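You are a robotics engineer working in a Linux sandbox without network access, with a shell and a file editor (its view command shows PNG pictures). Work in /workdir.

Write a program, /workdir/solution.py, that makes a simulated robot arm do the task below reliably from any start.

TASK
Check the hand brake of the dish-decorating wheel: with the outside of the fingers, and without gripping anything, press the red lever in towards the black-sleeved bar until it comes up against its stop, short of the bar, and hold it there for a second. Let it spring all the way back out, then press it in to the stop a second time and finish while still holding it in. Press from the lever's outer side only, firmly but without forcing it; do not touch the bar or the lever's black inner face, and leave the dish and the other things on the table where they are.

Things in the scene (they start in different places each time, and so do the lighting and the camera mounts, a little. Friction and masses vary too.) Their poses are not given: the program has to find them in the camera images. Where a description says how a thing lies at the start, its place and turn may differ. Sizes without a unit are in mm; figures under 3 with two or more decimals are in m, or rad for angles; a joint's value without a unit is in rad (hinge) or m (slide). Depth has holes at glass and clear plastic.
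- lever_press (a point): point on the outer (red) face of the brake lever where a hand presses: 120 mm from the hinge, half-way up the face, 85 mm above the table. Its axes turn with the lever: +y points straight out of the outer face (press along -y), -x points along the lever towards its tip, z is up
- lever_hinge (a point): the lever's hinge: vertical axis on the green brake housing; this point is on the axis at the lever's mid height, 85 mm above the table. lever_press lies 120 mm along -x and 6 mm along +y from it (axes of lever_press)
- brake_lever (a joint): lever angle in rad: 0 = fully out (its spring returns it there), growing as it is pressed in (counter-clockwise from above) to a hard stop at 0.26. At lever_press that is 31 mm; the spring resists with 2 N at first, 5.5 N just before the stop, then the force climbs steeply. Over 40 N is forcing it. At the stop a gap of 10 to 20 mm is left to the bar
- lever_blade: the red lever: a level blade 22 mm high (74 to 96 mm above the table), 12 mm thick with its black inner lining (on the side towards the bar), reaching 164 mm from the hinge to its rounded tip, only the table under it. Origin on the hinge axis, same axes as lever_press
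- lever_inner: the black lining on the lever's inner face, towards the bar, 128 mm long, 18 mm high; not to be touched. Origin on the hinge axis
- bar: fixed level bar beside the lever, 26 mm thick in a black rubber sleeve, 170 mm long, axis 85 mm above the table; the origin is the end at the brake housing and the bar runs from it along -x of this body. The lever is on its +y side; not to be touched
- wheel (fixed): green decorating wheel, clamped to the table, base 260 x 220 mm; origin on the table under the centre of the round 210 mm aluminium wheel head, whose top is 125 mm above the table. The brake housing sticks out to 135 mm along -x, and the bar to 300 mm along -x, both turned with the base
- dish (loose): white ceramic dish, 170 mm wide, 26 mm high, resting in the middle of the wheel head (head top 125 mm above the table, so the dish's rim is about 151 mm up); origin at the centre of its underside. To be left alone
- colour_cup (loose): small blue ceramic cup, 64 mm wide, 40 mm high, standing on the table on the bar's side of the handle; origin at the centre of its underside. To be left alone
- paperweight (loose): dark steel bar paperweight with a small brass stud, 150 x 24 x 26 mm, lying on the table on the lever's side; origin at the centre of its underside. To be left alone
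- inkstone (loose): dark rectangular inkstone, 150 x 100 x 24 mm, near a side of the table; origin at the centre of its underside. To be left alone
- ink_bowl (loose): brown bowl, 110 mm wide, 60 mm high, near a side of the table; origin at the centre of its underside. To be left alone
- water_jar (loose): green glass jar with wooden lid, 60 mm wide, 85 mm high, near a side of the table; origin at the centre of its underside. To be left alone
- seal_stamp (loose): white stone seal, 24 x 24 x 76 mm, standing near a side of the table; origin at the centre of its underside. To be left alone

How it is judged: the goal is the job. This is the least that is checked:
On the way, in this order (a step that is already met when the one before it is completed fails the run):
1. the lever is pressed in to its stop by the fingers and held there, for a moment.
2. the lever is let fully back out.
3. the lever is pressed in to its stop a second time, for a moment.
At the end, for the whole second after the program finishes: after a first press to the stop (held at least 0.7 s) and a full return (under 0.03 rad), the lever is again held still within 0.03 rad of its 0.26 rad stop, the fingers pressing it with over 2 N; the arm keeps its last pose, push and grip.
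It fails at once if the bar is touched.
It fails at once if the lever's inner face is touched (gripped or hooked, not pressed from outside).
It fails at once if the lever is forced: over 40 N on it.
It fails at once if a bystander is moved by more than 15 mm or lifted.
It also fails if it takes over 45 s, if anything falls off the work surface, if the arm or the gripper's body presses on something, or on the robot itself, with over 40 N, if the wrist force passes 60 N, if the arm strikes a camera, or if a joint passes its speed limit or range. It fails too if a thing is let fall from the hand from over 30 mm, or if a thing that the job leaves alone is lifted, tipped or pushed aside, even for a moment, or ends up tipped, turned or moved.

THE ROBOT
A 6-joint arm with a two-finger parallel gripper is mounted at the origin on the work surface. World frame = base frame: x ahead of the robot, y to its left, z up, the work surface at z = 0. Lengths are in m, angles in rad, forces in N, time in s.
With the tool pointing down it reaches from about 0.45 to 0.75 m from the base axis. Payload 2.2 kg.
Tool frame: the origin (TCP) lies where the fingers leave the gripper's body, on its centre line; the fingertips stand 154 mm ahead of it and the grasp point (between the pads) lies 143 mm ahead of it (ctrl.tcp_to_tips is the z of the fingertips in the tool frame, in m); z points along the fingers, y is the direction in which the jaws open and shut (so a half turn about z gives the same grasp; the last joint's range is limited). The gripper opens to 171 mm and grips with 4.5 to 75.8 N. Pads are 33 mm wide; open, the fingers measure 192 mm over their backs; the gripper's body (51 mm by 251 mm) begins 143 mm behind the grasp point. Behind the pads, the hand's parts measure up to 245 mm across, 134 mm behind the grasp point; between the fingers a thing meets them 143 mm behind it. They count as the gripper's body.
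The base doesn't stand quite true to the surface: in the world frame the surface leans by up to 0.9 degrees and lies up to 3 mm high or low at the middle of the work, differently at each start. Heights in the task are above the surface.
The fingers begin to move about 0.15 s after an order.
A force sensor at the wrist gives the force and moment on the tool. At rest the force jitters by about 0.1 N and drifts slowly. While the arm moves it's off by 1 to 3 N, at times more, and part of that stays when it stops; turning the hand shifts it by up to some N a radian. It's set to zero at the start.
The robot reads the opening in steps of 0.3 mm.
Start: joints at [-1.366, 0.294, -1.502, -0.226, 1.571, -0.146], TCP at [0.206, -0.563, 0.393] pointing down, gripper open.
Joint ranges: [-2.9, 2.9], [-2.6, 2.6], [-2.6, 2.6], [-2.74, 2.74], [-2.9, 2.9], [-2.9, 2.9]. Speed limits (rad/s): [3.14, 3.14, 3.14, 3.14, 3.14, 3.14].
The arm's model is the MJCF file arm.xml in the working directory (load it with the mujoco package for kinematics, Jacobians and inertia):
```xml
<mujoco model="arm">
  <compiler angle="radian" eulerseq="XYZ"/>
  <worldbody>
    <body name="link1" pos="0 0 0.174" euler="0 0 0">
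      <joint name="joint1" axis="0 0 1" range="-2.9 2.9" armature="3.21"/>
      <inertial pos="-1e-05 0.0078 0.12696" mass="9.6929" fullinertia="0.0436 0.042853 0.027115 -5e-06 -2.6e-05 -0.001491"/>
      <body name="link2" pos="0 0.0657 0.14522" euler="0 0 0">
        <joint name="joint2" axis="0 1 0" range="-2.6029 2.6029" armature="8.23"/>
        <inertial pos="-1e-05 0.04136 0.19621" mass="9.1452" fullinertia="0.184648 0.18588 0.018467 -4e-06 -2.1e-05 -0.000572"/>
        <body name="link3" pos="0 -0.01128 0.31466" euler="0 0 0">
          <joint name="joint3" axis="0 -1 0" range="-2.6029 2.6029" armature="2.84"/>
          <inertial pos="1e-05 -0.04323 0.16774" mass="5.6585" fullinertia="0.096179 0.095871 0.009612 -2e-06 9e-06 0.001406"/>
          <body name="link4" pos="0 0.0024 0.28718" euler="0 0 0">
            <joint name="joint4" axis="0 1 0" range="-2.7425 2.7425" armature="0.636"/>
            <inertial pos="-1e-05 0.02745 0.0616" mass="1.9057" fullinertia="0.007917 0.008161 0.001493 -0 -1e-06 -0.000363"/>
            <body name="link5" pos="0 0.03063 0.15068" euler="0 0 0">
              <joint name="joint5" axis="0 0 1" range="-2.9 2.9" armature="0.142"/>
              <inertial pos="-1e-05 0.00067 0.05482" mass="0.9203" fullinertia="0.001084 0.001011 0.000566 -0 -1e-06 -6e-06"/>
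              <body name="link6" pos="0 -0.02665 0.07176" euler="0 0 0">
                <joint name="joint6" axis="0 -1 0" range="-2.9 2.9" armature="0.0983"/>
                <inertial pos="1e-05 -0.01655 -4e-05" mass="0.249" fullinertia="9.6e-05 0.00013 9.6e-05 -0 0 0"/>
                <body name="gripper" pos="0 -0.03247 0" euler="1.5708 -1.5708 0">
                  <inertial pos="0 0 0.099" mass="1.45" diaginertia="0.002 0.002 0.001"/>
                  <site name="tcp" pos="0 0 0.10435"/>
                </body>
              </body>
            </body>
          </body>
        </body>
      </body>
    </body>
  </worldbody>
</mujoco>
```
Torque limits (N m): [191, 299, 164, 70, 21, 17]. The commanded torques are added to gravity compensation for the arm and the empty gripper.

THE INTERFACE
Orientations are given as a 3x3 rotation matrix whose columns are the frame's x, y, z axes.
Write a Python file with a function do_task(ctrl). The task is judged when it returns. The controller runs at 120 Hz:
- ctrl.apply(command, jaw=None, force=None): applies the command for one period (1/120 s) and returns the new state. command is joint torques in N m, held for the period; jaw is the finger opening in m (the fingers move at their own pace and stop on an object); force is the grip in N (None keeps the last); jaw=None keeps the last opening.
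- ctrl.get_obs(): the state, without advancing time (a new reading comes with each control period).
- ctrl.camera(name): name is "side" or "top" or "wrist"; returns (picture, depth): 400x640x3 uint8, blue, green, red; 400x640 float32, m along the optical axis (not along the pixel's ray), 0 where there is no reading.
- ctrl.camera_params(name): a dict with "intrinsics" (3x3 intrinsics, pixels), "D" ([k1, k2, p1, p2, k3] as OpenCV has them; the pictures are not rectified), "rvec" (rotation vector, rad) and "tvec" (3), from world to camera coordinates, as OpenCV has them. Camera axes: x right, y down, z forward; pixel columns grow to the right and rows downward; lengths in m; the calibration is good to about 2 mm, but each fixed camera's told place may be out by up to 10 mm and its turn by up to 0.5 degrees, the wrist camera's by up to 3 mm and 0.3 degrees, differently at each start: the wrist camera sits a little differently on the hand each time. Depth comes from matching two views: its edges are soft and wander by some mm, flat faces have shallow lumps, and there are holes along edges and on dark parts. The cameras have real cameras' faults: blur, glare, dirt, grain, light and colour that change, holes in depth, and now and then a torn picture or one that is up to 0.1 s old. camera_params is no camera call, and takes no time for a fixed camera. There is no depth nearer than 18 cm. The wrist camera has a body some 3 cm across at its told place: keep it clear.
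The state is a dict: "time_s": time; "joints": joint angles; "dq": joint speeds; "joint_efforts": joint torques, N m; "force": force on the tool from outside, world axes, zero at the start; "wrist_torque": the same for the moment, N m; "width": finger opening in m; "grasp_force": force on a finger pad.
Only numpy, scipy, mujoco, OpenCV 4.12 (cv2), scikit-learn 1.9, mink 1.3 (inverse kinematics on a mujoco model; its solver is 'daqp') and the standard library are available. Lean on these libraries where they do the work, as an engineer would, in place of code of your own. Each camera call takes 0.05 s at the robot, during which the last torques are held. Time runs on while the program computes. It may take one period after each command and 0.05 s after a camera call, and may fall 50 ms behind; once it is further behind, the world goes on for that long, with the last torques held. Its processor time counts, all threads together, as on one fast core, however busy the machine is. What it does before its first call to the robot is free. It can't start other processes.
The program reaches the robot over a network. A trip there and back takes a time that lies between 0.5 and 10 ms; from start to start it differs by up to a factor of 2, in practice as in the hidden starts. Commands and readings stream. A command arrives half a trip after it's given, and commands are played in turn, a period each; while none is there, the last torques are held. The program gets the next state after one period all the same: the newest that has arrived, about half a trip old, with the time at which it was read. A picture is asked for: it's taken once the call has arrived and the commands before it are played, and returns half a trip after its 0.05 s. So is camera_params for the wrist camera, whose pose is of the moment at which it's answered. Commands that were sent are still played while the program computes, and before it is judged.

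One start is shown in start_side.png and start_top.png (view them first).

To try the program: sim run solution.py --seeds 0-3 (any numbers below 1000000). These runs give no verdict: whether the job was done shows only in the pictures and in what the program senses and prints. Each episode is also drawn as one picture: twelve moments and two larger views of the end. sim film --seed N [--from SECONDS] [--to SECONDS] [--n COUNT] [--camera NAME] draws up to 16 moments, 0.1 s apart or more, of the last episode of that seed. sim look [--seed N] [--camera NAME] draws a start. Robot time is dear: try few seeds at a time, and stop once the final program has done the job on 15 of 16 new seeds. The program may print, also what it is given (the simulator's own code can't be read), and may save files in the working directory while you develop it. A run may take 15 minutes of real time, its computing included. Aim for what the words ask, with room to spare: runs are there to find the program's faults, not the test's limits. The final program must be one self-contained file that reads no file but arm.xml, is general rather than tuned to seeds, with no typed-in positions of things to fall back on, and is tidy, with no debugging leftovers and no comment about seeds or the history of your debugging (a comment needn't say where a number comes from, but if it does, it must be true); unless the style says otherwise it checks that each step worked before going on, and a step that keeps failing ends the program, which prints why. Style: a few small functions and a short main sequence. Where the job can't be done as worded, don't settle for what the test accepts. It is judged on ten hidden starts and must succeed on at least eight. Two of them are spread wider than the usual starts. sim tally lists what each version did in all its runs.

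```bash
cd /workdir; ls -la; cat arm.xml | head -5; sim --help
```

View /workdir/start_side.png

View /workdir/start_top.png

```text
total 748
drwxr-xr-x  3 agent agent   4096 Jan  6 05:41 .
drwxr-xr-x 23 root  root    4096 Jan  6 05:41 ..
-rw-r--r--  1 agent agent   2104 Jan  1  1970 arm.xml
drwxr-xr-x  2 agent agent   4096 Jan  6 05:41 pics
-rw-r--r--  1 agent agent 413577 Jan  1  1970 start_side.png
-rw-r--r--  1 agent agent 334204 Jan  1  1970 start_top.png
<mujoco model="arm">
  <compiler angle="radian" eulerseq="XYZ"/>
  <worldbody>
    <body name="link1" pos="0 0 0.174" euler="0 0 0">
      <joint name="joint1" axis="0 0 1" range="-2.9 2.9" armature="3.21"/>
usage: sim [-h] {run,look,film,tally} ...

positional arguments:
  {run,look,film,tally}

options:
  -h, --help            show this help message and exit
```

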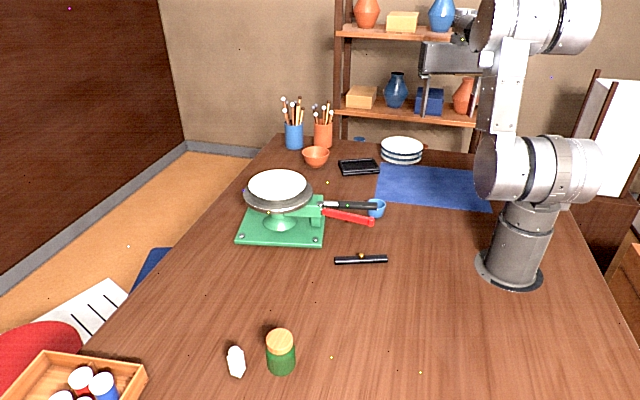

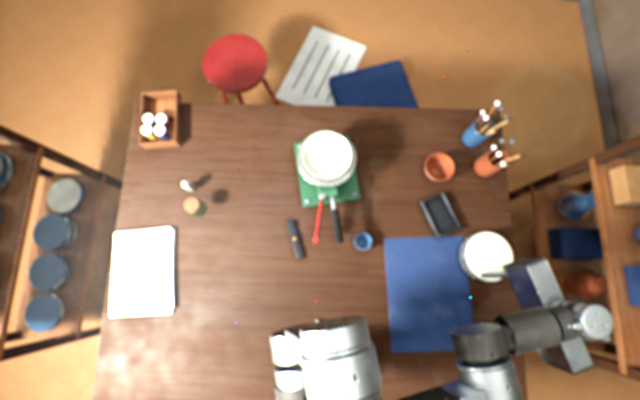

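```bash
cd /workdir; sim run --help; sim look --help; sim film --help; ls pics; sim tally; nproc; python3 -c "import matplotlib; print('mpl')"
```

```bash
cd /workdir; sim look --seed 1 --camera wrist; for s in 1 2 3 4 5 6; do sim look --seed $s --camera top; done; ls pics
```

```text
usage: sim run [-h] [--seeds SEEDS] [--film] program

positional arguments:
  program

options:
  -h, --help     show this help message and exit
  --seeds SEEDS
  --film
usage: sim look [-h] [--seed SEED] [--camera CAMERA]

options:
  -h, --help       show this help message and exit
  --seed SEED
  --camera CAMERA
usage: sim film [-h] [--seed SEED] [--from START] [--to STOP] [--n N]
                [--camera CAMERA]

options:
  -h, --help       show this help message and exit
  --seed SEED
  --from START
  --to STOP
  --n N
  --camera CAMERA
no runs yet
4
Traceback (most recent call last):
  File "<string>", line 1, in <module>
    import matplotlib; print('mpl')
    ^^^^^^^^^^^^^^^^^
ModuleNotFoundError: No module named 'matplotlib'
```

```text
picture: /workdir/pics/look_1.png
picture: /workdir/pics/look_2.png
picture: /workdir/pics/look_3.png
picture: /workdir/pics/look_4.png
picture: /workdir/pics/look_5.png
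picture: /workdir/pics/look_6.png
picture: /workdir/pics/look_7.png
look_1.png
look_2.png
look_3.png
look_4.png
look_5.png
look_6.png
look_7.png
```

```bash
cd /workdir; python3 -c "
import cv2,numpy as np
im=[cv2.imread(f'pics/look_{i}.png') for i in range(2,8)]
print(im[0].shape)
cv2.imwrite('m.png',np.vstack([np.hstack(im[i:i+2]) for i in (0,2,4)]))"
```

View /workdir/m.png

View /workdir/pics/look_1.png

```text
(400, 640, 3)
```

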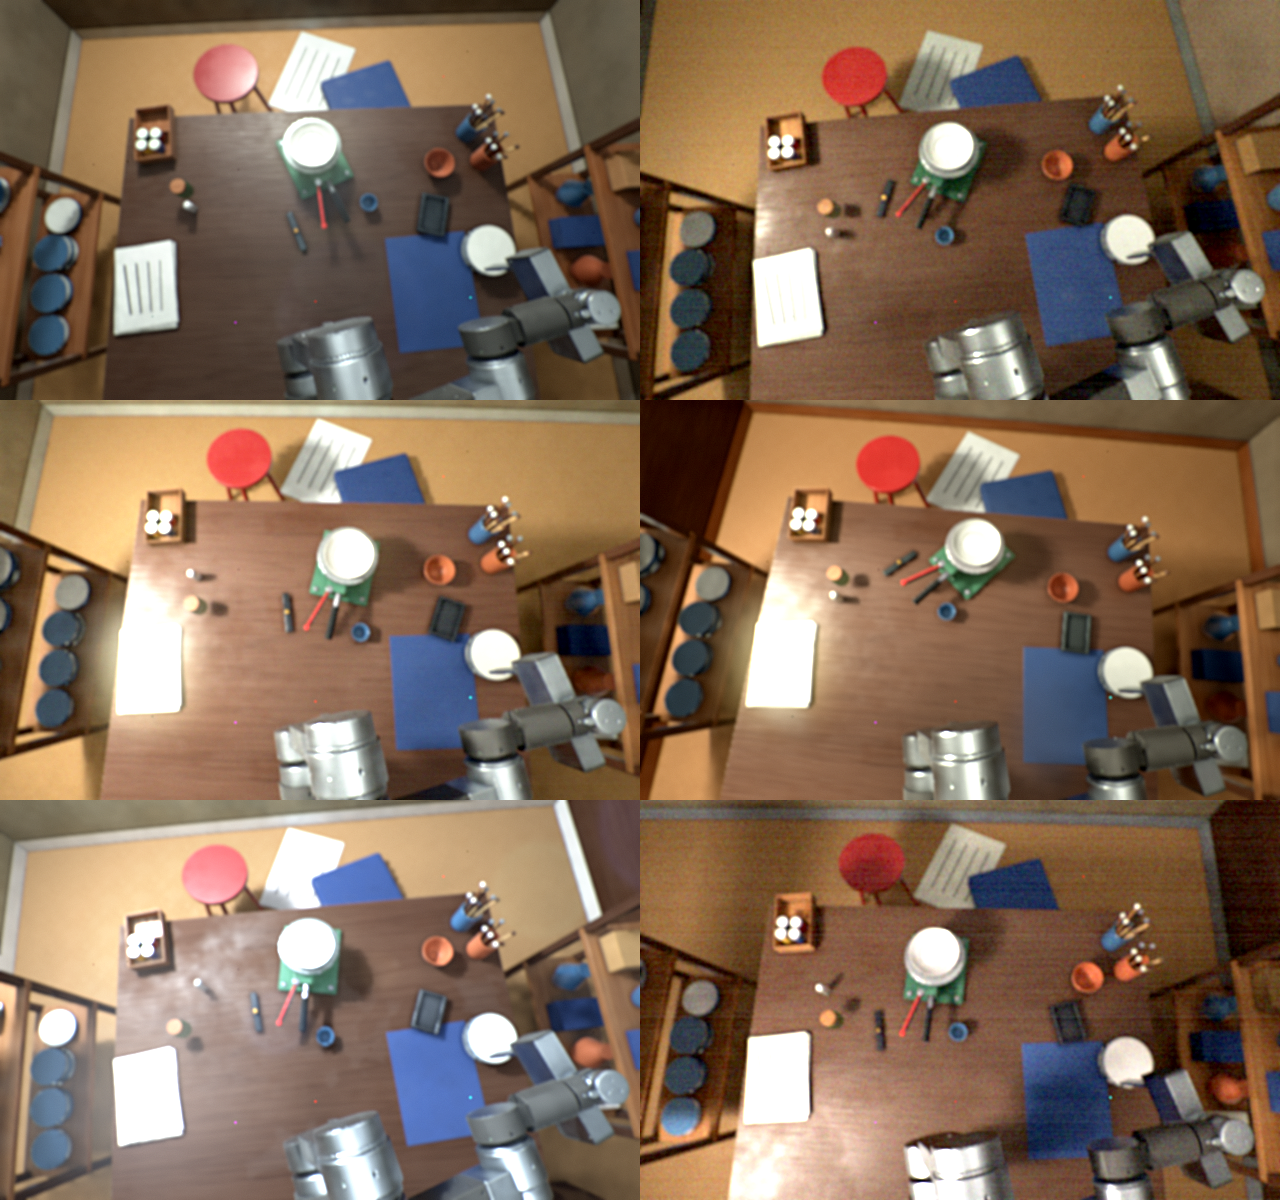

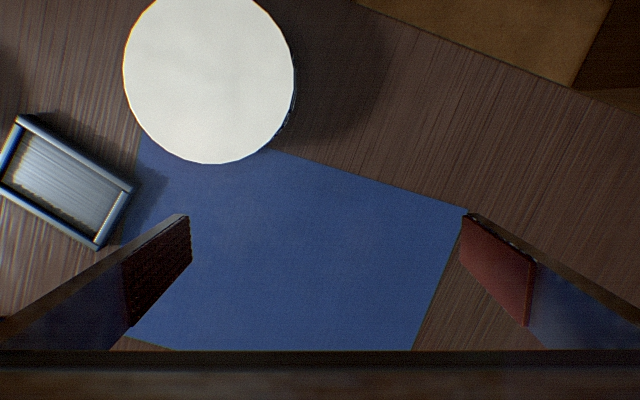

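```bash
cd /workdir; mkdir -p data; cat > probe.py <<'E'
import numpy as np, mujoco, cv2, pickle, time
def do_task(ctrl):
    o=ctrl.get_obs(); print(o, ctrl.tcp_to_tips)
    d={'obs':o}
    for n in ('top','side','wrist'):
        d[n]=(ctrl.camera(n),ctrl.camera_params(n)); print(n,d[n][1])
    print(ctrl.get_obs())
    pickle.dump(d,open('data/p_%d.pkl'%int(time.time()*1000),'wb'))
E
sim run probe.py --seeds 1-1; ls data
```

```text
seed 1: ran (1.45 s)
  peaks (forces smoothed over 0.04 s; joint_speed as a share of its limit): {'wrist_N': 2.94, 'joint_speed': 0.04}
  printed:
    {'time_s': 0.0, 'joints': array([-1.36643148,  0.30239235, -1.51287831, -0.21983308,  1.57075101,
           -0.14629267]), 'dq': array([-1.62867534e-04,  1.70051697e-04, -7.49208553e-04, -4.01960624e-05,
            9.38474118e-04,  7.25140699e-04]), 'joint_efforts': array([ 5.56568696e-01, -4.41273265e+01,  2.86280839e+01, -6.77035294e+00,
            6.30478805e-02,  3.83654503e-02]), 'force': array([0., 0., 0.]), 'wrist_torque': array([0.0128675 , 0.00857784, 0.00484862]), 'grasp_force': 0.0, 'width': 0.171325} 0.1541
    top {'intrinsics': array([[334.85714286,   0.        , 323.78571429],
           [  0.        , 334.85714286, 199.5       ],
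           [  0.        ,   0.        ,   1.        ]]), 'D': array([-0.0212,  0.    ,  0.    ,  0.    ,  0.    ]), 'rvec': array([ 2.06322763, -2.14795152,  0.21788353]), 'tvec': array([-0.00252288,  0.54960535,  1.15807689])}
    side {'intrinsics': array([[391.97,   0.  , 324.31],
           [  0.  , 391.51, 203.04],
           [  0.  ,   0.  ,   1.  ]]), 'D': array([-5.293e-02,  5.821e-02,  7.000e-05,  2.400e-04, -1.911e-02]), 'rvec': array([ 0.30571276, -2.63402325,  1.45499881]), 'tvec': array([0.52194732, 0.16205267, 1.07078362])}
    wrist {'intrinsics': array([[391.36,   0.  , 322.73],
           [  0.  , 390.91, 199.64],
           [  0.  ,   0.  ,   1.  ]]), 'D': array([-5.458e-02,  6.029e-02,  8.000e-05,  9.400e-04, -1.958e-02]), 'rvec': array([-0.53596119,  3.03578858,  0.36163793]), 'tvec': array([0.00630566, 0.54565389, 0.6087439 ])}
    {'time_s': 0.15, 'joints': array([-1.36641914,  0.30228167, -1.51278244, -0.2199284 ,  1.57074738,
           -0.14629701]), 'dq': array([ 6.50051163e-04,  7.00772479e-04,  6.94874387e-04,  4.47740713e-04,
            1.28886260e-06, -8.19490994e-04]), 'joint_efforts': array([ 5.04907934e-01, -4.25290715e+01,  2.81059427e+01, -6.62823594e+00,
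            1.88926573e-02, -1.34502628e-02]), 'force': array([-0.12916677,  0.09273196,  0.25708726]), 'wrist_torque': array([-0.00536687, -0.00749352, -0.00690763]), 'grasp_force': 0.0, 'width': 0.171325}
1 run
p_1799214159160.pkl
```

```bash
cd /workdir; cat > a.py <<'E'
import numpy as np, mujoco, cv2, pickle,glob
np.set_printoptions(precision=4,suppress=True)
d=pickle.load(open(glob.glob('data/p_*')[0],'rb'))
m=mujoco.MjModel.from_xml_path('arm.xml');D=mujoco.MjData(m)
D.qpos[:]=d['obs']['joints'];mujoco.mj_forward(m,D)
p=D.site_xpos[0];R=D.site_xmat[0].reshape(3,3);print(p,R,D.qfrc_bias)
for n in('top','side','wrist'):
    c=d[n][1];Rc=cv2.Rodrigues(c['rvec'])[0];pc=-Rc.T@c['tvec'];print(n,pc,Rc.T)
print(R.T@(pc-p),R.T@Rc.T)
ims=[]
for n in('top','side','wrist'):
    im,z=d[n][0]; hi={'top':1.5,'side':2,'wrist':.7}[n]
    v=cv2.applyColorMap(np.clip(z/hi*255,0,255).astype('u1'),cv2.COLORMAP_TURBO);v[z==0]=0
    ims.append(np.hstack([im,v]))
cv2.imwrite('m.png',np.vstack(ims))
M=np.zeros((6,6));mujoco.mj_fullM(m,M,D.qM) if hasattr(D,'qM') else None;print(M, mujoco.__version__)
E
python3 a.py
```

View /workdir/m.png

```text
[ 0.2055 -0.5607  0.3812] [[ 0.3435 -0.9392 -0.005 ]
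 [-0.9389 -0.3435  0.0241]
 [-0.0244 -0.0036 -0.9997]] [  0.     -42.6602  28.0575  -6.6543  -0.0002  -0.    ]
top [ 0.2918 -0.0277  1.2479] [[-0.039  -0.9766  0.2114]
 [-0.9992  0.0405  0.0025]
 [-0.011  -0.2112 -0.9774]]
side [0.3145 0.9183 0.7093] [[-0.9728 -0.1193  0.1985]
 [-0.2316  0.5184 -0.8232]
 [-0.0047 -0.8468 -0.5319]]
wrist [ 0.2347 -0.6309  0.4639] [[-0.9397 -0.3333 -0.0771]
 [-0.342   0.9132  0.2213]
 [-0.0033  0.2343 -0.9721]]
[ 0.074  -0.0036 -0.0846] [[-0.0015 -0.9776 -0.2106]
 [ 1.     -0.0015 -0.0002]
 [-0.0002 -0.2106  0.9776]]
Traceback (most recent call last):
  File "/workdir/a.py", line 16, in <module>
    M=np.zeros((6,6));mujoco.mj_fullM(m,M,D.qM) if hasattr(D,'qM') else None;print(M, mujoco.__version__)
                      ~~~~~~~~~~~~~~~^^^^^^^^^^
TypeError: mj_fullM(): incompatible function arguments. The following argument types are supported:
    1. (m: mujoco._structs.MjModel, d: mujoco._structs.MjData, dst: typing.Annotated[numpy.typing.NDArray[numpy.float64], "[m, n]", "flags.writeable", "flags.c_contiguous"]) -> None

Invoked with: <mujoco._structs.MjModel object at 0x7faa5c5aefb0>, array([[0., 0., 0., 0., 0., 0.],
       [0., 0., 0., 0., 0., 0.],
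       [0., 0., 0., 0., 0., 0.],
       [0., 0., 0., 0., 0., 0.],
       [0., 0., 0., 0., 0., 0.],
       [0., 0., 0., 0., 0., 0.]]), array([ 5.1745, 11.0514, -0.2683,  4.0601, -1.2477, -0.0517,  0.8142,
       -0.385 ,  0.3716,  0.0224,  0.1814,  0.    , -0.    ,  0.    ,
        0.1414,  0.0994,  0.    , -0.    ,  0.    ,  0.    , -0.0011])
```

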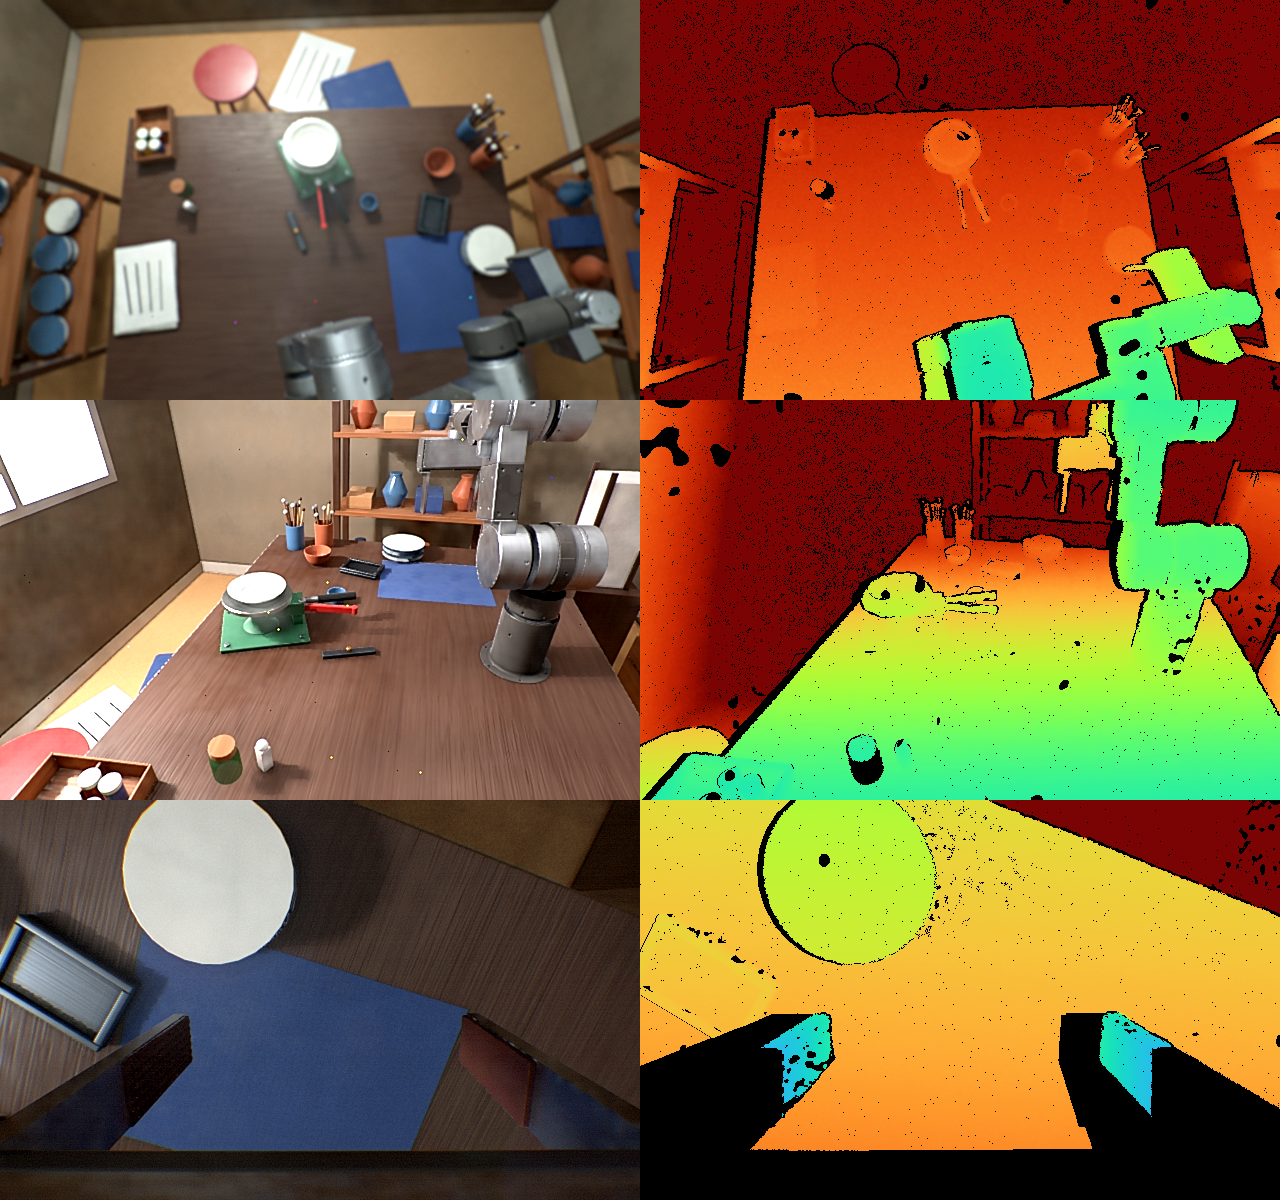

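```bash
cd /workdir; cat > probe.py <<'E'
import numpy as np, mujoco, cv2, pickle, time, mink
from scipy.spatial.transform import Rotation
DT=1/120
class Arm:
    def __init__(s,ctrl,model):
        s.ctrl=ctrl; s.m=model; s.d=mujoco.MjData(model); s.obs=ctrl.get_obs()
        s.q=s.obs['joints'].copy(); s.I=np.zeros(6); s.log=[]
    def fk(s,q):
        s.d.qpos[:]=q; mujoco.mj_kinematics(s.m,s.d); mujoco.mj_comPos(s.m,s.d)
        R=s.d.site_xmat[0].reshape(3,3).copy(); p=s.d.site_xpos[0]+R[:,2]*0.1541
        J=np.zeros((6,6)); mujoco.mj_jac(s.m,s.d,J[:3],J[3:],p,s.m.site_bodyid[0]); return p,R,J
    def ik(s,p,yaw,q):
        q=q.copy(); Rt=Rotation.from_euler('xz',[np.pi,yaw]).as_matrix()
        for _ in range(50):
            pp,R,J=s.fk(q); e=np.r_[p-pp,Rotation.from_matrix(Rt@R.T).as_rotvec()]
            if abs(e).max()<1e-6: break
            dq=np.linalg.solve(J,e); q+=dq*min(1,.3/abs(dq).max())
        return q
    def step(s,q,v,a,jaw=None):
        o=s.obs; s.d.qpos[:]=o['joints']; s.d.qvel[:]=v; mujoco.mj_forward(s.m,s.d)
        M=np.zeros((6,6)); mujoco.mj_fullM(s.m,s.d,M)
        e=q-o['joints']; s.I+=M@(e*900*DT)
        tau=M@(a+250*e+27*(v-o['dq']))+s.I+s.d.qfrc_bias
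        s.q=q; s.obs=s.ctrl.apply(tau,jaw=jaw)
        s.log.append(np.r_[o['time_s'],q,o['joints'],o['dq'],tau,o['force'],s.I,v,a])
    def move(s,q1,T,jaw=None):
        q0=s.q.copy(); n=int(T/DT)
        for i in range(1,n+1):
            u=i/n; D=q1-q0
            s.step(q0+D*(10*u**3-15*u**4+6*u**5),D*30*u*u*(1-u)**2/T,D*60*u*(1-u)*(1-2*u)/T/T,jaw)
def cloud(depth,c):
    v,u=np.mgrid[:400,:640]
    r=cv2.undistortPoints(np.c_[u.ravel(),v.ravel()].astype('f4')[:,None],c['intrinsics'],c['D'])[:,0]
    R=cv2.Rodrigues(c['rvec'])[0]
    return ((np.c_[r,np.ones(len(r))]*depth.reshape(-1,1)-c['tvec'])@R).reshape(400,640,3)
model=mujoco.MjModel.from_xml_path('arm.xml'); model.opt.gravity[:]=0
def do_task(ctrl):
    A=Arm(ctrl,model); d={}
    for n in ('top','side'):
        d[n]=(ctrl.camera(n),ctrl.camera_params(n)); A.move(A.q,.1)
    (im,z),c=d['top']; P=cloud(z,c); f=im.astype(float)
    mk=(f[...,2]>1.7*f[...,1])&(f[...,2]>1.7*f[...,0])&(abs(P[...,2]-.085)<.03)&(abs(P[...,1])<.35)&(P[...,0]>.35)&(P[...,0]<.85)
    pts=P[mk][:,:2]; c0=np.median(pts,0); pts=pts[np.linalg.norm(pts-c0,axis=1)<.1]
    ax=np.linalg.svd(pts-pts.mean(0),full_matrices=False)[2][0]; ax*=np.sign(ax[0]); yaw=np.arctan2(ax[1],ax[0])
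    print(len(pts),c0,yaw)
    A.obs=ctrl.get_obs(); A.move(A.q,.2)
    p=np.r_[c0-ax*.04,.20]
    A.move(A.ik(p,yaw,np.array([0,.3,-1.5,-.23,1.57,0])),2.5); A.move(A.q,.7)
    for k in range(2):
        d['w%d'%k]=(ctrl.camera('wrist'),ctrl.camera_params('wrist')); d['q%d'%k]=A.obs['joints']; A.move(A.q,.2)
    p[:2]+=np.array([-ax[1],ax[0]])*.04; p[2]=.13
    A.move(A.ik(p,yaw,A.q),1.5,jaw=0); A.move(A.q,1.5)
    d['w2']=(ctrl.camera('wrist'),ctrl.camera_params('wrist')); d['q2']=A.obs['joints']; A.move(A.q,.2)
    d['s2']=(ctrl.camera('side'),ctrl.camera_params('side')); print(A.obs)
    d['log']=np.array(A.log)
    pickle.dump(d,open('data/h_%d.pkl'%int(time.time()*1000),'wb'))
E
sim run probe.py --seeds 3-4; ls data pics
```

```text
seed 3: ran (8.81 s)
  peaks (forces smoothed over 0.04 s; joint_speed as a share of its limit): {'wrist_N': 2.63, 'joint_speed': 0.29}
  printed:
    132 [0.48059567 0.00491144] -0.5197996996701734
    {'time_s': 7.4583, 'joints': array([-0.0602371 ,  0.06306456, -2.21104929, -0.70347605,  1.5708208 ,
            0.45964913]), 'dq': array([-9.93087330e-05, -5.73741080e-04,  4.28107191e-04, -1.04800407e-04,
            1.50986058e-04, -3.08825756e-05]), 'joint_efforts': array([ 1.42683023e+00, -2.44508864e+01,  2.16925630e+01, -7.15054015e+00,
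           -1.54063253e-02,  8.47679365e-02]), 'force': array([-0.20518999, -0.11774469, -0.11177874]), 'wrist_torque': array([ 0.04055819,  0.02034732, -0.00399409]), 'grasp_force': 0.0, 'width': 0.00055}
seed 4: ran (8.81 s)
  peaks (forces smoothed over 0.04 s; joint_speed as a share of its limit): {'wrist_N': 3.21, 'joint_speed': 0.36}
  printed:
    133 [0.62563786 0.14362321] -1.053591567910921
    {'time_s': 7.4583, 'joints': array([ 0.16924219,  0.62697891, -1.39990132, -0.45626813,  1.57081402,
            1.22284449]), 'dq': array([-2.60858415e-04, -2.61067812e-06,  4.83223807e-04, -5.33355660e-04,
           -3.13249431e-04, -5.22996411e-04]), 'joint_efforts': array([ 1.40724511e+00, -5.22520248e+01,  2.79974483e+01, -7.25171802e+00,
           -4.97358316e-03,  1.66838082e-01]), 'force': array([ 0.37620602, -0.01897884,  0.32834228]), 'wrist_torque': array([ 0.01317817, -0.01106661, -0.0221427 ]), 'grasp_force': 0.0, 'width': 0.00055}
seed 3 drawn, picture: /workdir/pics/film_3_3.png
seed 4 drawn, picture: /workdir/pics/film_3_4.png
2 run
data:
h_1799214236462.pkl
h_1799214238120.pkl
p_1799214159160.pkl

pics:
film_3_3.png
film_3_4.png
look_1.png
look_2.png
look_3.png
look_4.png
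look_5.png
look_6.png
look_7.png
```

```bash
cd /workdir; cat > a.py <<'E'
import numpy as np, cv2, pickle,glob
np.set_printoptions(precision=3,suppress=True,linewidth=200)
ims=[]
for f in sorted(glob.glob('data/h_*')):
    d=pickle.load(open(f,'rb'))
    for n in('w0','w2'):
        im,z=d[n][0]
        v=cv2.applyColorMap(np.clip((z-.15)/.4*255,0,255).astype('u1'),cv2.COLORMAP_TURBO);v[z==0]=0
        ims.append(np.hstack([im,v]))
    L=d['log']
    for r in L[::24]: print('%.2f'%r[0],(r[1:7]-r[7:13])*1e3,r[28:34],r[25:28])
cv2.imwrite('m.png',np.vstack(ims))
E
python3 a.py
```

View /workdir/m.png

View /workdir/pics/film_3_3.png

```text
0.00 [0. 0. 0. 0. 0. 0.] [0. 0. 0. 0. 0. 0.] [0. 0. 0.]
0.30 [ 0.032  0.099 -0.155  0.14   0.034  0.012] [ 0.012  0.267 -0.154  0.037  0.002 -0.   ] [-0.234  0.031  0.281]
0.50 [ 0.016  0.106 -0.156  0.111  0.056 -0.002] [ 0.023  0.497 -0.281  0.069  0.003 -0.   ] [-0.202 -0.15   0.213]
0.70 [ 1.179 -1.35  -1.846 -0.778  0.294  2.646] [ 0.689 -0.273 -0.774  0.078  0.026  0.013] [-0.602 -0.686  0.104]
0.90 [ 0.524 -0.922 -1.693 -3.888  0.362  4.666] [ 1.554 -2.627 -1.735 -0.251  0.058  0.094] [-0.756  0.069 -0.808]
1.10 [ 0.113 -0.255 -0.734 -2.197  0.339  2.05 ] [ 1.845 -3.625 -2.258 -0.671  0.077  0.153] [-0.244 -0.885 -0.738]
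1.30 [ 0.063  0.014 -0.29  -0.693  0.211  0.721] [ 1.914 -3.792 -2.495 -0.836  0.087  0.175] [-0.376 -1.798 -0.097]
1.50 [ 0.152  0.064 -0.168 -0.18   0.032  0.44 ] [ 2.007 -3.696 -2.641 -0.871  0.094  0.184] [-0.786 -0.835 -1.415]
1.70 [ 0.181  0.09  -0.115 -0.113 -0.151  0.326] [ 2.132 -3.568 -2.745 -0.878  0.095  0.191] [ 1.424 -0.379  1.819]
1.90 [ 0.166  0.011 -0.02  -0.054 -0.275  0.164] [ 2.271 -3.474 -2.794 -0.881  0.092  0.195] [ 0.877 -0.969 -1.843]
2.10 [ 0.101 -0.031  0.034  0.006 -0.368  0.024] [ 2.364 -3.491 -2.776 -0.885  0.085  0.197] [-1.062  0.378  0.447]
2.30 [-0.039  0.009  0.143  0.061 -0.364 -0.151] [ 2.383 -3.53  -2.708 -0.885  0.073  0.195] [ 1.213  0.361 -0.196]
2.50 [-0.139 -0.008  0.146  0.148 -0.36  -0.377] [ 2.294 -3.558 -2.619 -0.877  0.059  0.19 ] [-0.622  0.095 -0.189]
2.70 [-0.184 -0.058  0.177  0.154 -0.288 -0.479] [ 2.159 -3.653 -2.504 -0.866  0.046  0.183] [-0.283  0.633 -1.087]
2.90 [-0.123 -0.054  0.138  0.128 -0.136 -0.444] [ 2.02  -3.756 -2.384 -0.858  0.035  0.174] [-0.368 -0.084 -0.111]
3.10 [-0.213  0.016  0.166  0.129 -0.044 -0.411] [ 1.89  -3.816 -2.299 -0.847  0.029  0.167] [-0.277 -0.437 -0.054]
3.30 [-0.185  0.023  0.162  0.154 -0.05  -0.413] [ 1.711 -3.758 -2.197 -0.836  0.024  0.16 ] [-0.174 -0.42  -0.118]
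3.50 [-0.22   0.049  0.145  0.131 -0.045 -0.392] [ 1.532 -3.695 -2.095 -0.825  0.018  0.152] [-0.29  -0.386 -0.139]
3.70 [-0.242  0.031  0.144  0.14  -0.06  -0.419] [ 1.351 -3.629 -1.99  -0.814  0.012  0.145] [-0.316 -0.4   -0.116]
3.95 [-0.241  0.003  0.14   0.138 -0.053 -0.41 ] [ 1.175 -3.571 -1.886 -0.803  0.006  0.138] [-0.177 -0.42  -0.128]
4.21 [-0.218  0.038  0.183  0.129 -0.04  -0.416] [ 1.    -3.51  -1.78  -0.792  0.     0.13 ] [-0.363 -0.416 -0.11 ]
4.41 [ 0.575  2.26  -0.197 -0.967  0.01   0.92 ] [ 1.043 -1.73  -1.901 -0.805  0.002  0.131] [-0.666 -0.42   0.425]
4.61 [ 0.515  1.454 -0.029 -0.887 -0.     1.022] [ 1.429  1.902 -2.157 -0.847  0.014  0.152] [-0.293 -0.057  0.445]
4.81 [ 0.163  0.383 -0.093 -0.568  0.002  0.452] [ 1.629  3.347 -2.276 -0.904  0.02   0.165] [-0.523  0.257 -0.401]
5.01 [ 0.068  0.045 -0.084 -0.331 -0.061  0.124] [ 1.693  3.621 -2.324 -0.955  0.02   0.17 ] [ 0.137 -0.236 -0.019]
5.21 [ 0.033  0.05  -0.058 -0.075 -0.075  0.018] [ 1.718  3.67  -2.355 -0.98   0.019  0.171] [-0.752 -0.428 -0.484]
5.41 [ 0.001  0.063  0.052  0.18  -0.107 -0.103] [ 1.71   3.775 -2.354 -0.967  0.016  0.17 ] [-0.307 -0.168 -0.103]
5.61 [-0.018  0.068  0.111  0.335 -0.08  -0.183] [ 1.69   3.916 -2.316 -0.927  0.013  0.168] [-0.159 -0.073 -0.172]
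5.81 [-0.028 -0.036  0.138  0.352 -0.055 -0.156] [ 1.668  4.014 -2.272 -0.876  0.011  0.165] [-0.145 -0.186 -0.029]
6.01 [-0.021 -0.076  0.103  0.396 -0.033 -0.15 ] [ 1.637  3.885 -2.201 -0.833  0.009  0.162] [-0.163 -0.114 -0.096]
6.21 [-0.043 -0.111  0.109  0.368 -0.032 -0.156] [ 1.609  3.739 -2.127 -0.791  0.007  0.159] [-0.101 -0.237 -0.002]
6.41 [-0.049 -0.087  0.132  0.385 -0.036 -0.171] [ 1.578  3.596 -2.055 -0.749  0.005  0.156] [ 0.01  -0.012 -0.069]
6.61 [-0.028 -0.084  0.113  0.389 -0.026 -0.156] [ 1.549  3.443 -1.982 -0.706  0.003  0.154] [-0.16  -0.084 -0.142]
6.81 [-0.022 -0.091  0.119  0.387 -0.021 -0.165] [ 1.522  3.298 -1.908 -0.664  0.001  0.151] [-0.095  0.053  0.079]
7.01 [-0.038 -0.086  0.081  0.378 -0.032 -0.166] [ 1.492  3.152 -1.838 -0.622 -0.001  0.148] [-0.106 -0.114 -0.119]
7.21 [-0.055 -0.066  0.118  0.388 -0.054 -0.149] [ 1.46   3.002 -1.767 -0.579 -0.003  0.145] [-0.134 -0.026 -0.01 ]
0.00 [0. 0. 0. 0. 0. 0.] [0. 0. 0. 0. 0. 0.] [0. 0. 0.]
0.30 [ 0.016  0.131 -0.142  0.139  0.023 -0.002] [ 0.01   0.274 -0.144  0.038  0.001 -0.   ] [ 0.277 -0.171  0.455]
0.50 [ 0.019  0.095 -0.148  0.123  0.017 -0.015] [ 0.024  0.502 -0.266  0.071  0.002 -0.   ] [0.203 0.069 0.46 ]
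0.70 [ 1.291  0.669  0.137 -0.331  0.33   4.413] [ 0.735  0.987 -0.37   0.094  0.028  0.029] [-1.102 -0.206  0.251]
0.90 [ 0.65   0.978  1.623 -2.782  0.437  4.339] [ 1.613  2.654  0.032 -0.093  0.066  0.118] [ 0.22   0.257 -0.223]
1.10 [ 0.195  0.493  1.426 -2.136  0.43   2.095] [ 1.932  3.532  1.337 -0.572  0.092  0.173] [-0.352 -0.512  1.312]
1.30 [ 0.135  0.141  0.472 -0.714  0.381  1.293] [ 2.055  3.785  2.014 -0.809  0.109  0.202] [-0.26  -0.337  0.365]
1.50 [ 0.137  0.035  0.135 -0.189  0.237  1.015] [ 2.182  3.804  2.213 -0.88   0.123  0.222] [ 1.744 -1.618 -2.53 ]
1.70 [ 0.072  0.041  0.024 -0.062  0.034  0.724] [ 2.293  3.837  2.245 -0.895  0.13   0.238] [ 0.906 -1.392 -0.188]
1.90 [ 0.015  0.017  0.055 -0.076 -0.161  0.338] [ 2.34   3.871  2.26  -0.902  0.129  0.248] [2.856 0.503 0.949]
2.10 [ 0.006  0.061  0.03  -0.023 -0.349 -0.184] [ 2.34   3.919  2.285 -0.906  0.121  0.249] [ 0.651 -0.023  1.246]
2.30 [-0.028  0.019  0.01   0.04  -0.422 -0.627] [ 2.307  4.004  2.284 -0.901  0.107  0.242] [ 1.074  1.844 -0.277]
2.50 [-0.035  0.05  -0.03   0.089 -0.49  -0.951] [ 2.254  4.03   2.277 -0.891  0.091  0.227] [ 0.732  0.236 -0.182]
2.70 [-0.047 -0.03  -0.052  0.083 -0.406 -1.157] [ 2.203  4.023  2.241 -0.876  0.075  0.208] [ 0.385  0.824 -0.035]
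2.90 [-0.03  -0.038 -0.075  0.06  -0.168 -1.029] [ 2.167  3.971  2.198 -0.863  0.064  0.188] [0.384 0.517 0.638]
3.10 [-0.271 -0.031 -0.072  0.068 -0.049 -0.926] [ 2.124  3.933  2.147 -0.85   0.062  0.171] [ 0.333 -0.159  0.268]
3.30 [-0.349 -0.039 -0.071  0.051  0.01  -0.932] [ 1.787  3.904  2.1   -0.839  0.052  0.154] [ 0.487 -0.172  0.534]
3.50 [-0.351 -0.034 -0.073  0.077 -0.002 -0.921] [ 1.45   3.871  2.052 -0.829  0.042  0.138] [ 0.592 -0.198  0.388]
3.70 [-0.336 -0.022 -0.096  0.061 -0.009 -0.931] [ 1.111  3.838  2.006 -0.817  0.033  0.122] [ 0.567 -0.162  0.434]
3.95 [-0.346 -0.03  -0.081  0.073  0.006 -0.918] [ 0.771  3.811  1.959 -0.806  0.023  0.105] [ 0.515 -0.129  0.398]
4.21 [-0.346 -0.034 -0.071  0.075 -0.013 -0.927] [ 0.433  3.784  1.912 -0.795  0.014  0.089] [ 0.55  -0.16   0.366]
4.41 [ 0.1    0.166  0.196 -0.153 -0.003 -0.476] [ 0.202  4.019  1.911 -0.799  0.008  0.075] [ 0.081 -0.327  0.743]
4.61 [ 0.816 -0.021  0.228 -0.227  0.023  1.867] [ 0.861  4.038  2.076 -0.839  0.027  0.085] [ 0.475 -0.106  0.662]
4.81 [ 0.371 -0.084  0.107 -0.2    0.009  2.325] [ 1.446  3.843  2.221 -0.884  0.043  0.13 ] [ 0.495 -0.784  1.178]
5.01 [ 0.086 -0.051  0.067 -0.185 -0.013  0.854] [ 1.656  3.693  2.303 -0.921  0.049  0.158] [ 0.102  0.197 -0.021]
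5.21 [-0.01   0.02  -0.007 -0.038 -0.025  0.131] [ 1.69   3.677  2.332 -0.94   0.049  0.165] [ 0.942 -0.079 -0.205]
5.41 [ 0.007  0.1   -0.035  0.08  -0.046 -0.045] [ 1.683  3.798  2.306 -0.933  0.048  0.165] [ 0.485  0.21  -0.142]
5.61 [-0.021  0.093 -0.028  0.207 -0.011 -0.035] [ 1.662  4.03   2.237 -0.901  0.047  0.164] [0.526 0.067 0.062]
5.81 [-0.033 -0.013 -0.15   0.195 -0.014 -0.041] [ 1.636  4.261  2.126 -0.855  0.046  0.164] [0.358 0.048 0.311]
6.01 [-0.014 -0.087 -0.118  0.224 -0.004 -0.039] [ 1.626  4.132  2.056 -0.823  0.046  0.163] [ 0.309 -0.079  0.197]
6.21 [ 0.006 -0.092 -0.108  0.199  0.01  -0.008] [ 1.612  3.969  1.985 -0.793  0.045  0.162] [0.37  0.021 0.191]
6.41 [-0.041 -0.088 -0.121  0.219  0.002 -0.045] [ 1.595  3.83   1.912 -0.761  0.044  0.161] [ 0.374 -0.039  0.263]
6.61 [ 0.006 -0.099 -0.102  0.195  0.002 -0.027] [ 1.582  3.675  1.843 -0.73   0.044  0.161] [ 0.277 -0.058  0.409]
6.81 [-0.013 -0.1   -0.101  0.212  0.016 -0.036] [ 1.57   3.508  1.774 -0.699  0.043  0.16 ] [ 0.253 -0.063  0.309]
7.01 [-0.01  -0.094 -0.099  0.212  0.004 -0.029] [ 1.558  3.353  1.703 -0.669  0.042  0.159] [ 0.384 -0.034  0.289]
7.21 [-0.018 -0.119 -0.097  0.191  0.011 -0.038] [ 1.547  3.196  1.63  -0.638  0.042  0.158] [ 0.292 -0.173  0.32 ]
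```

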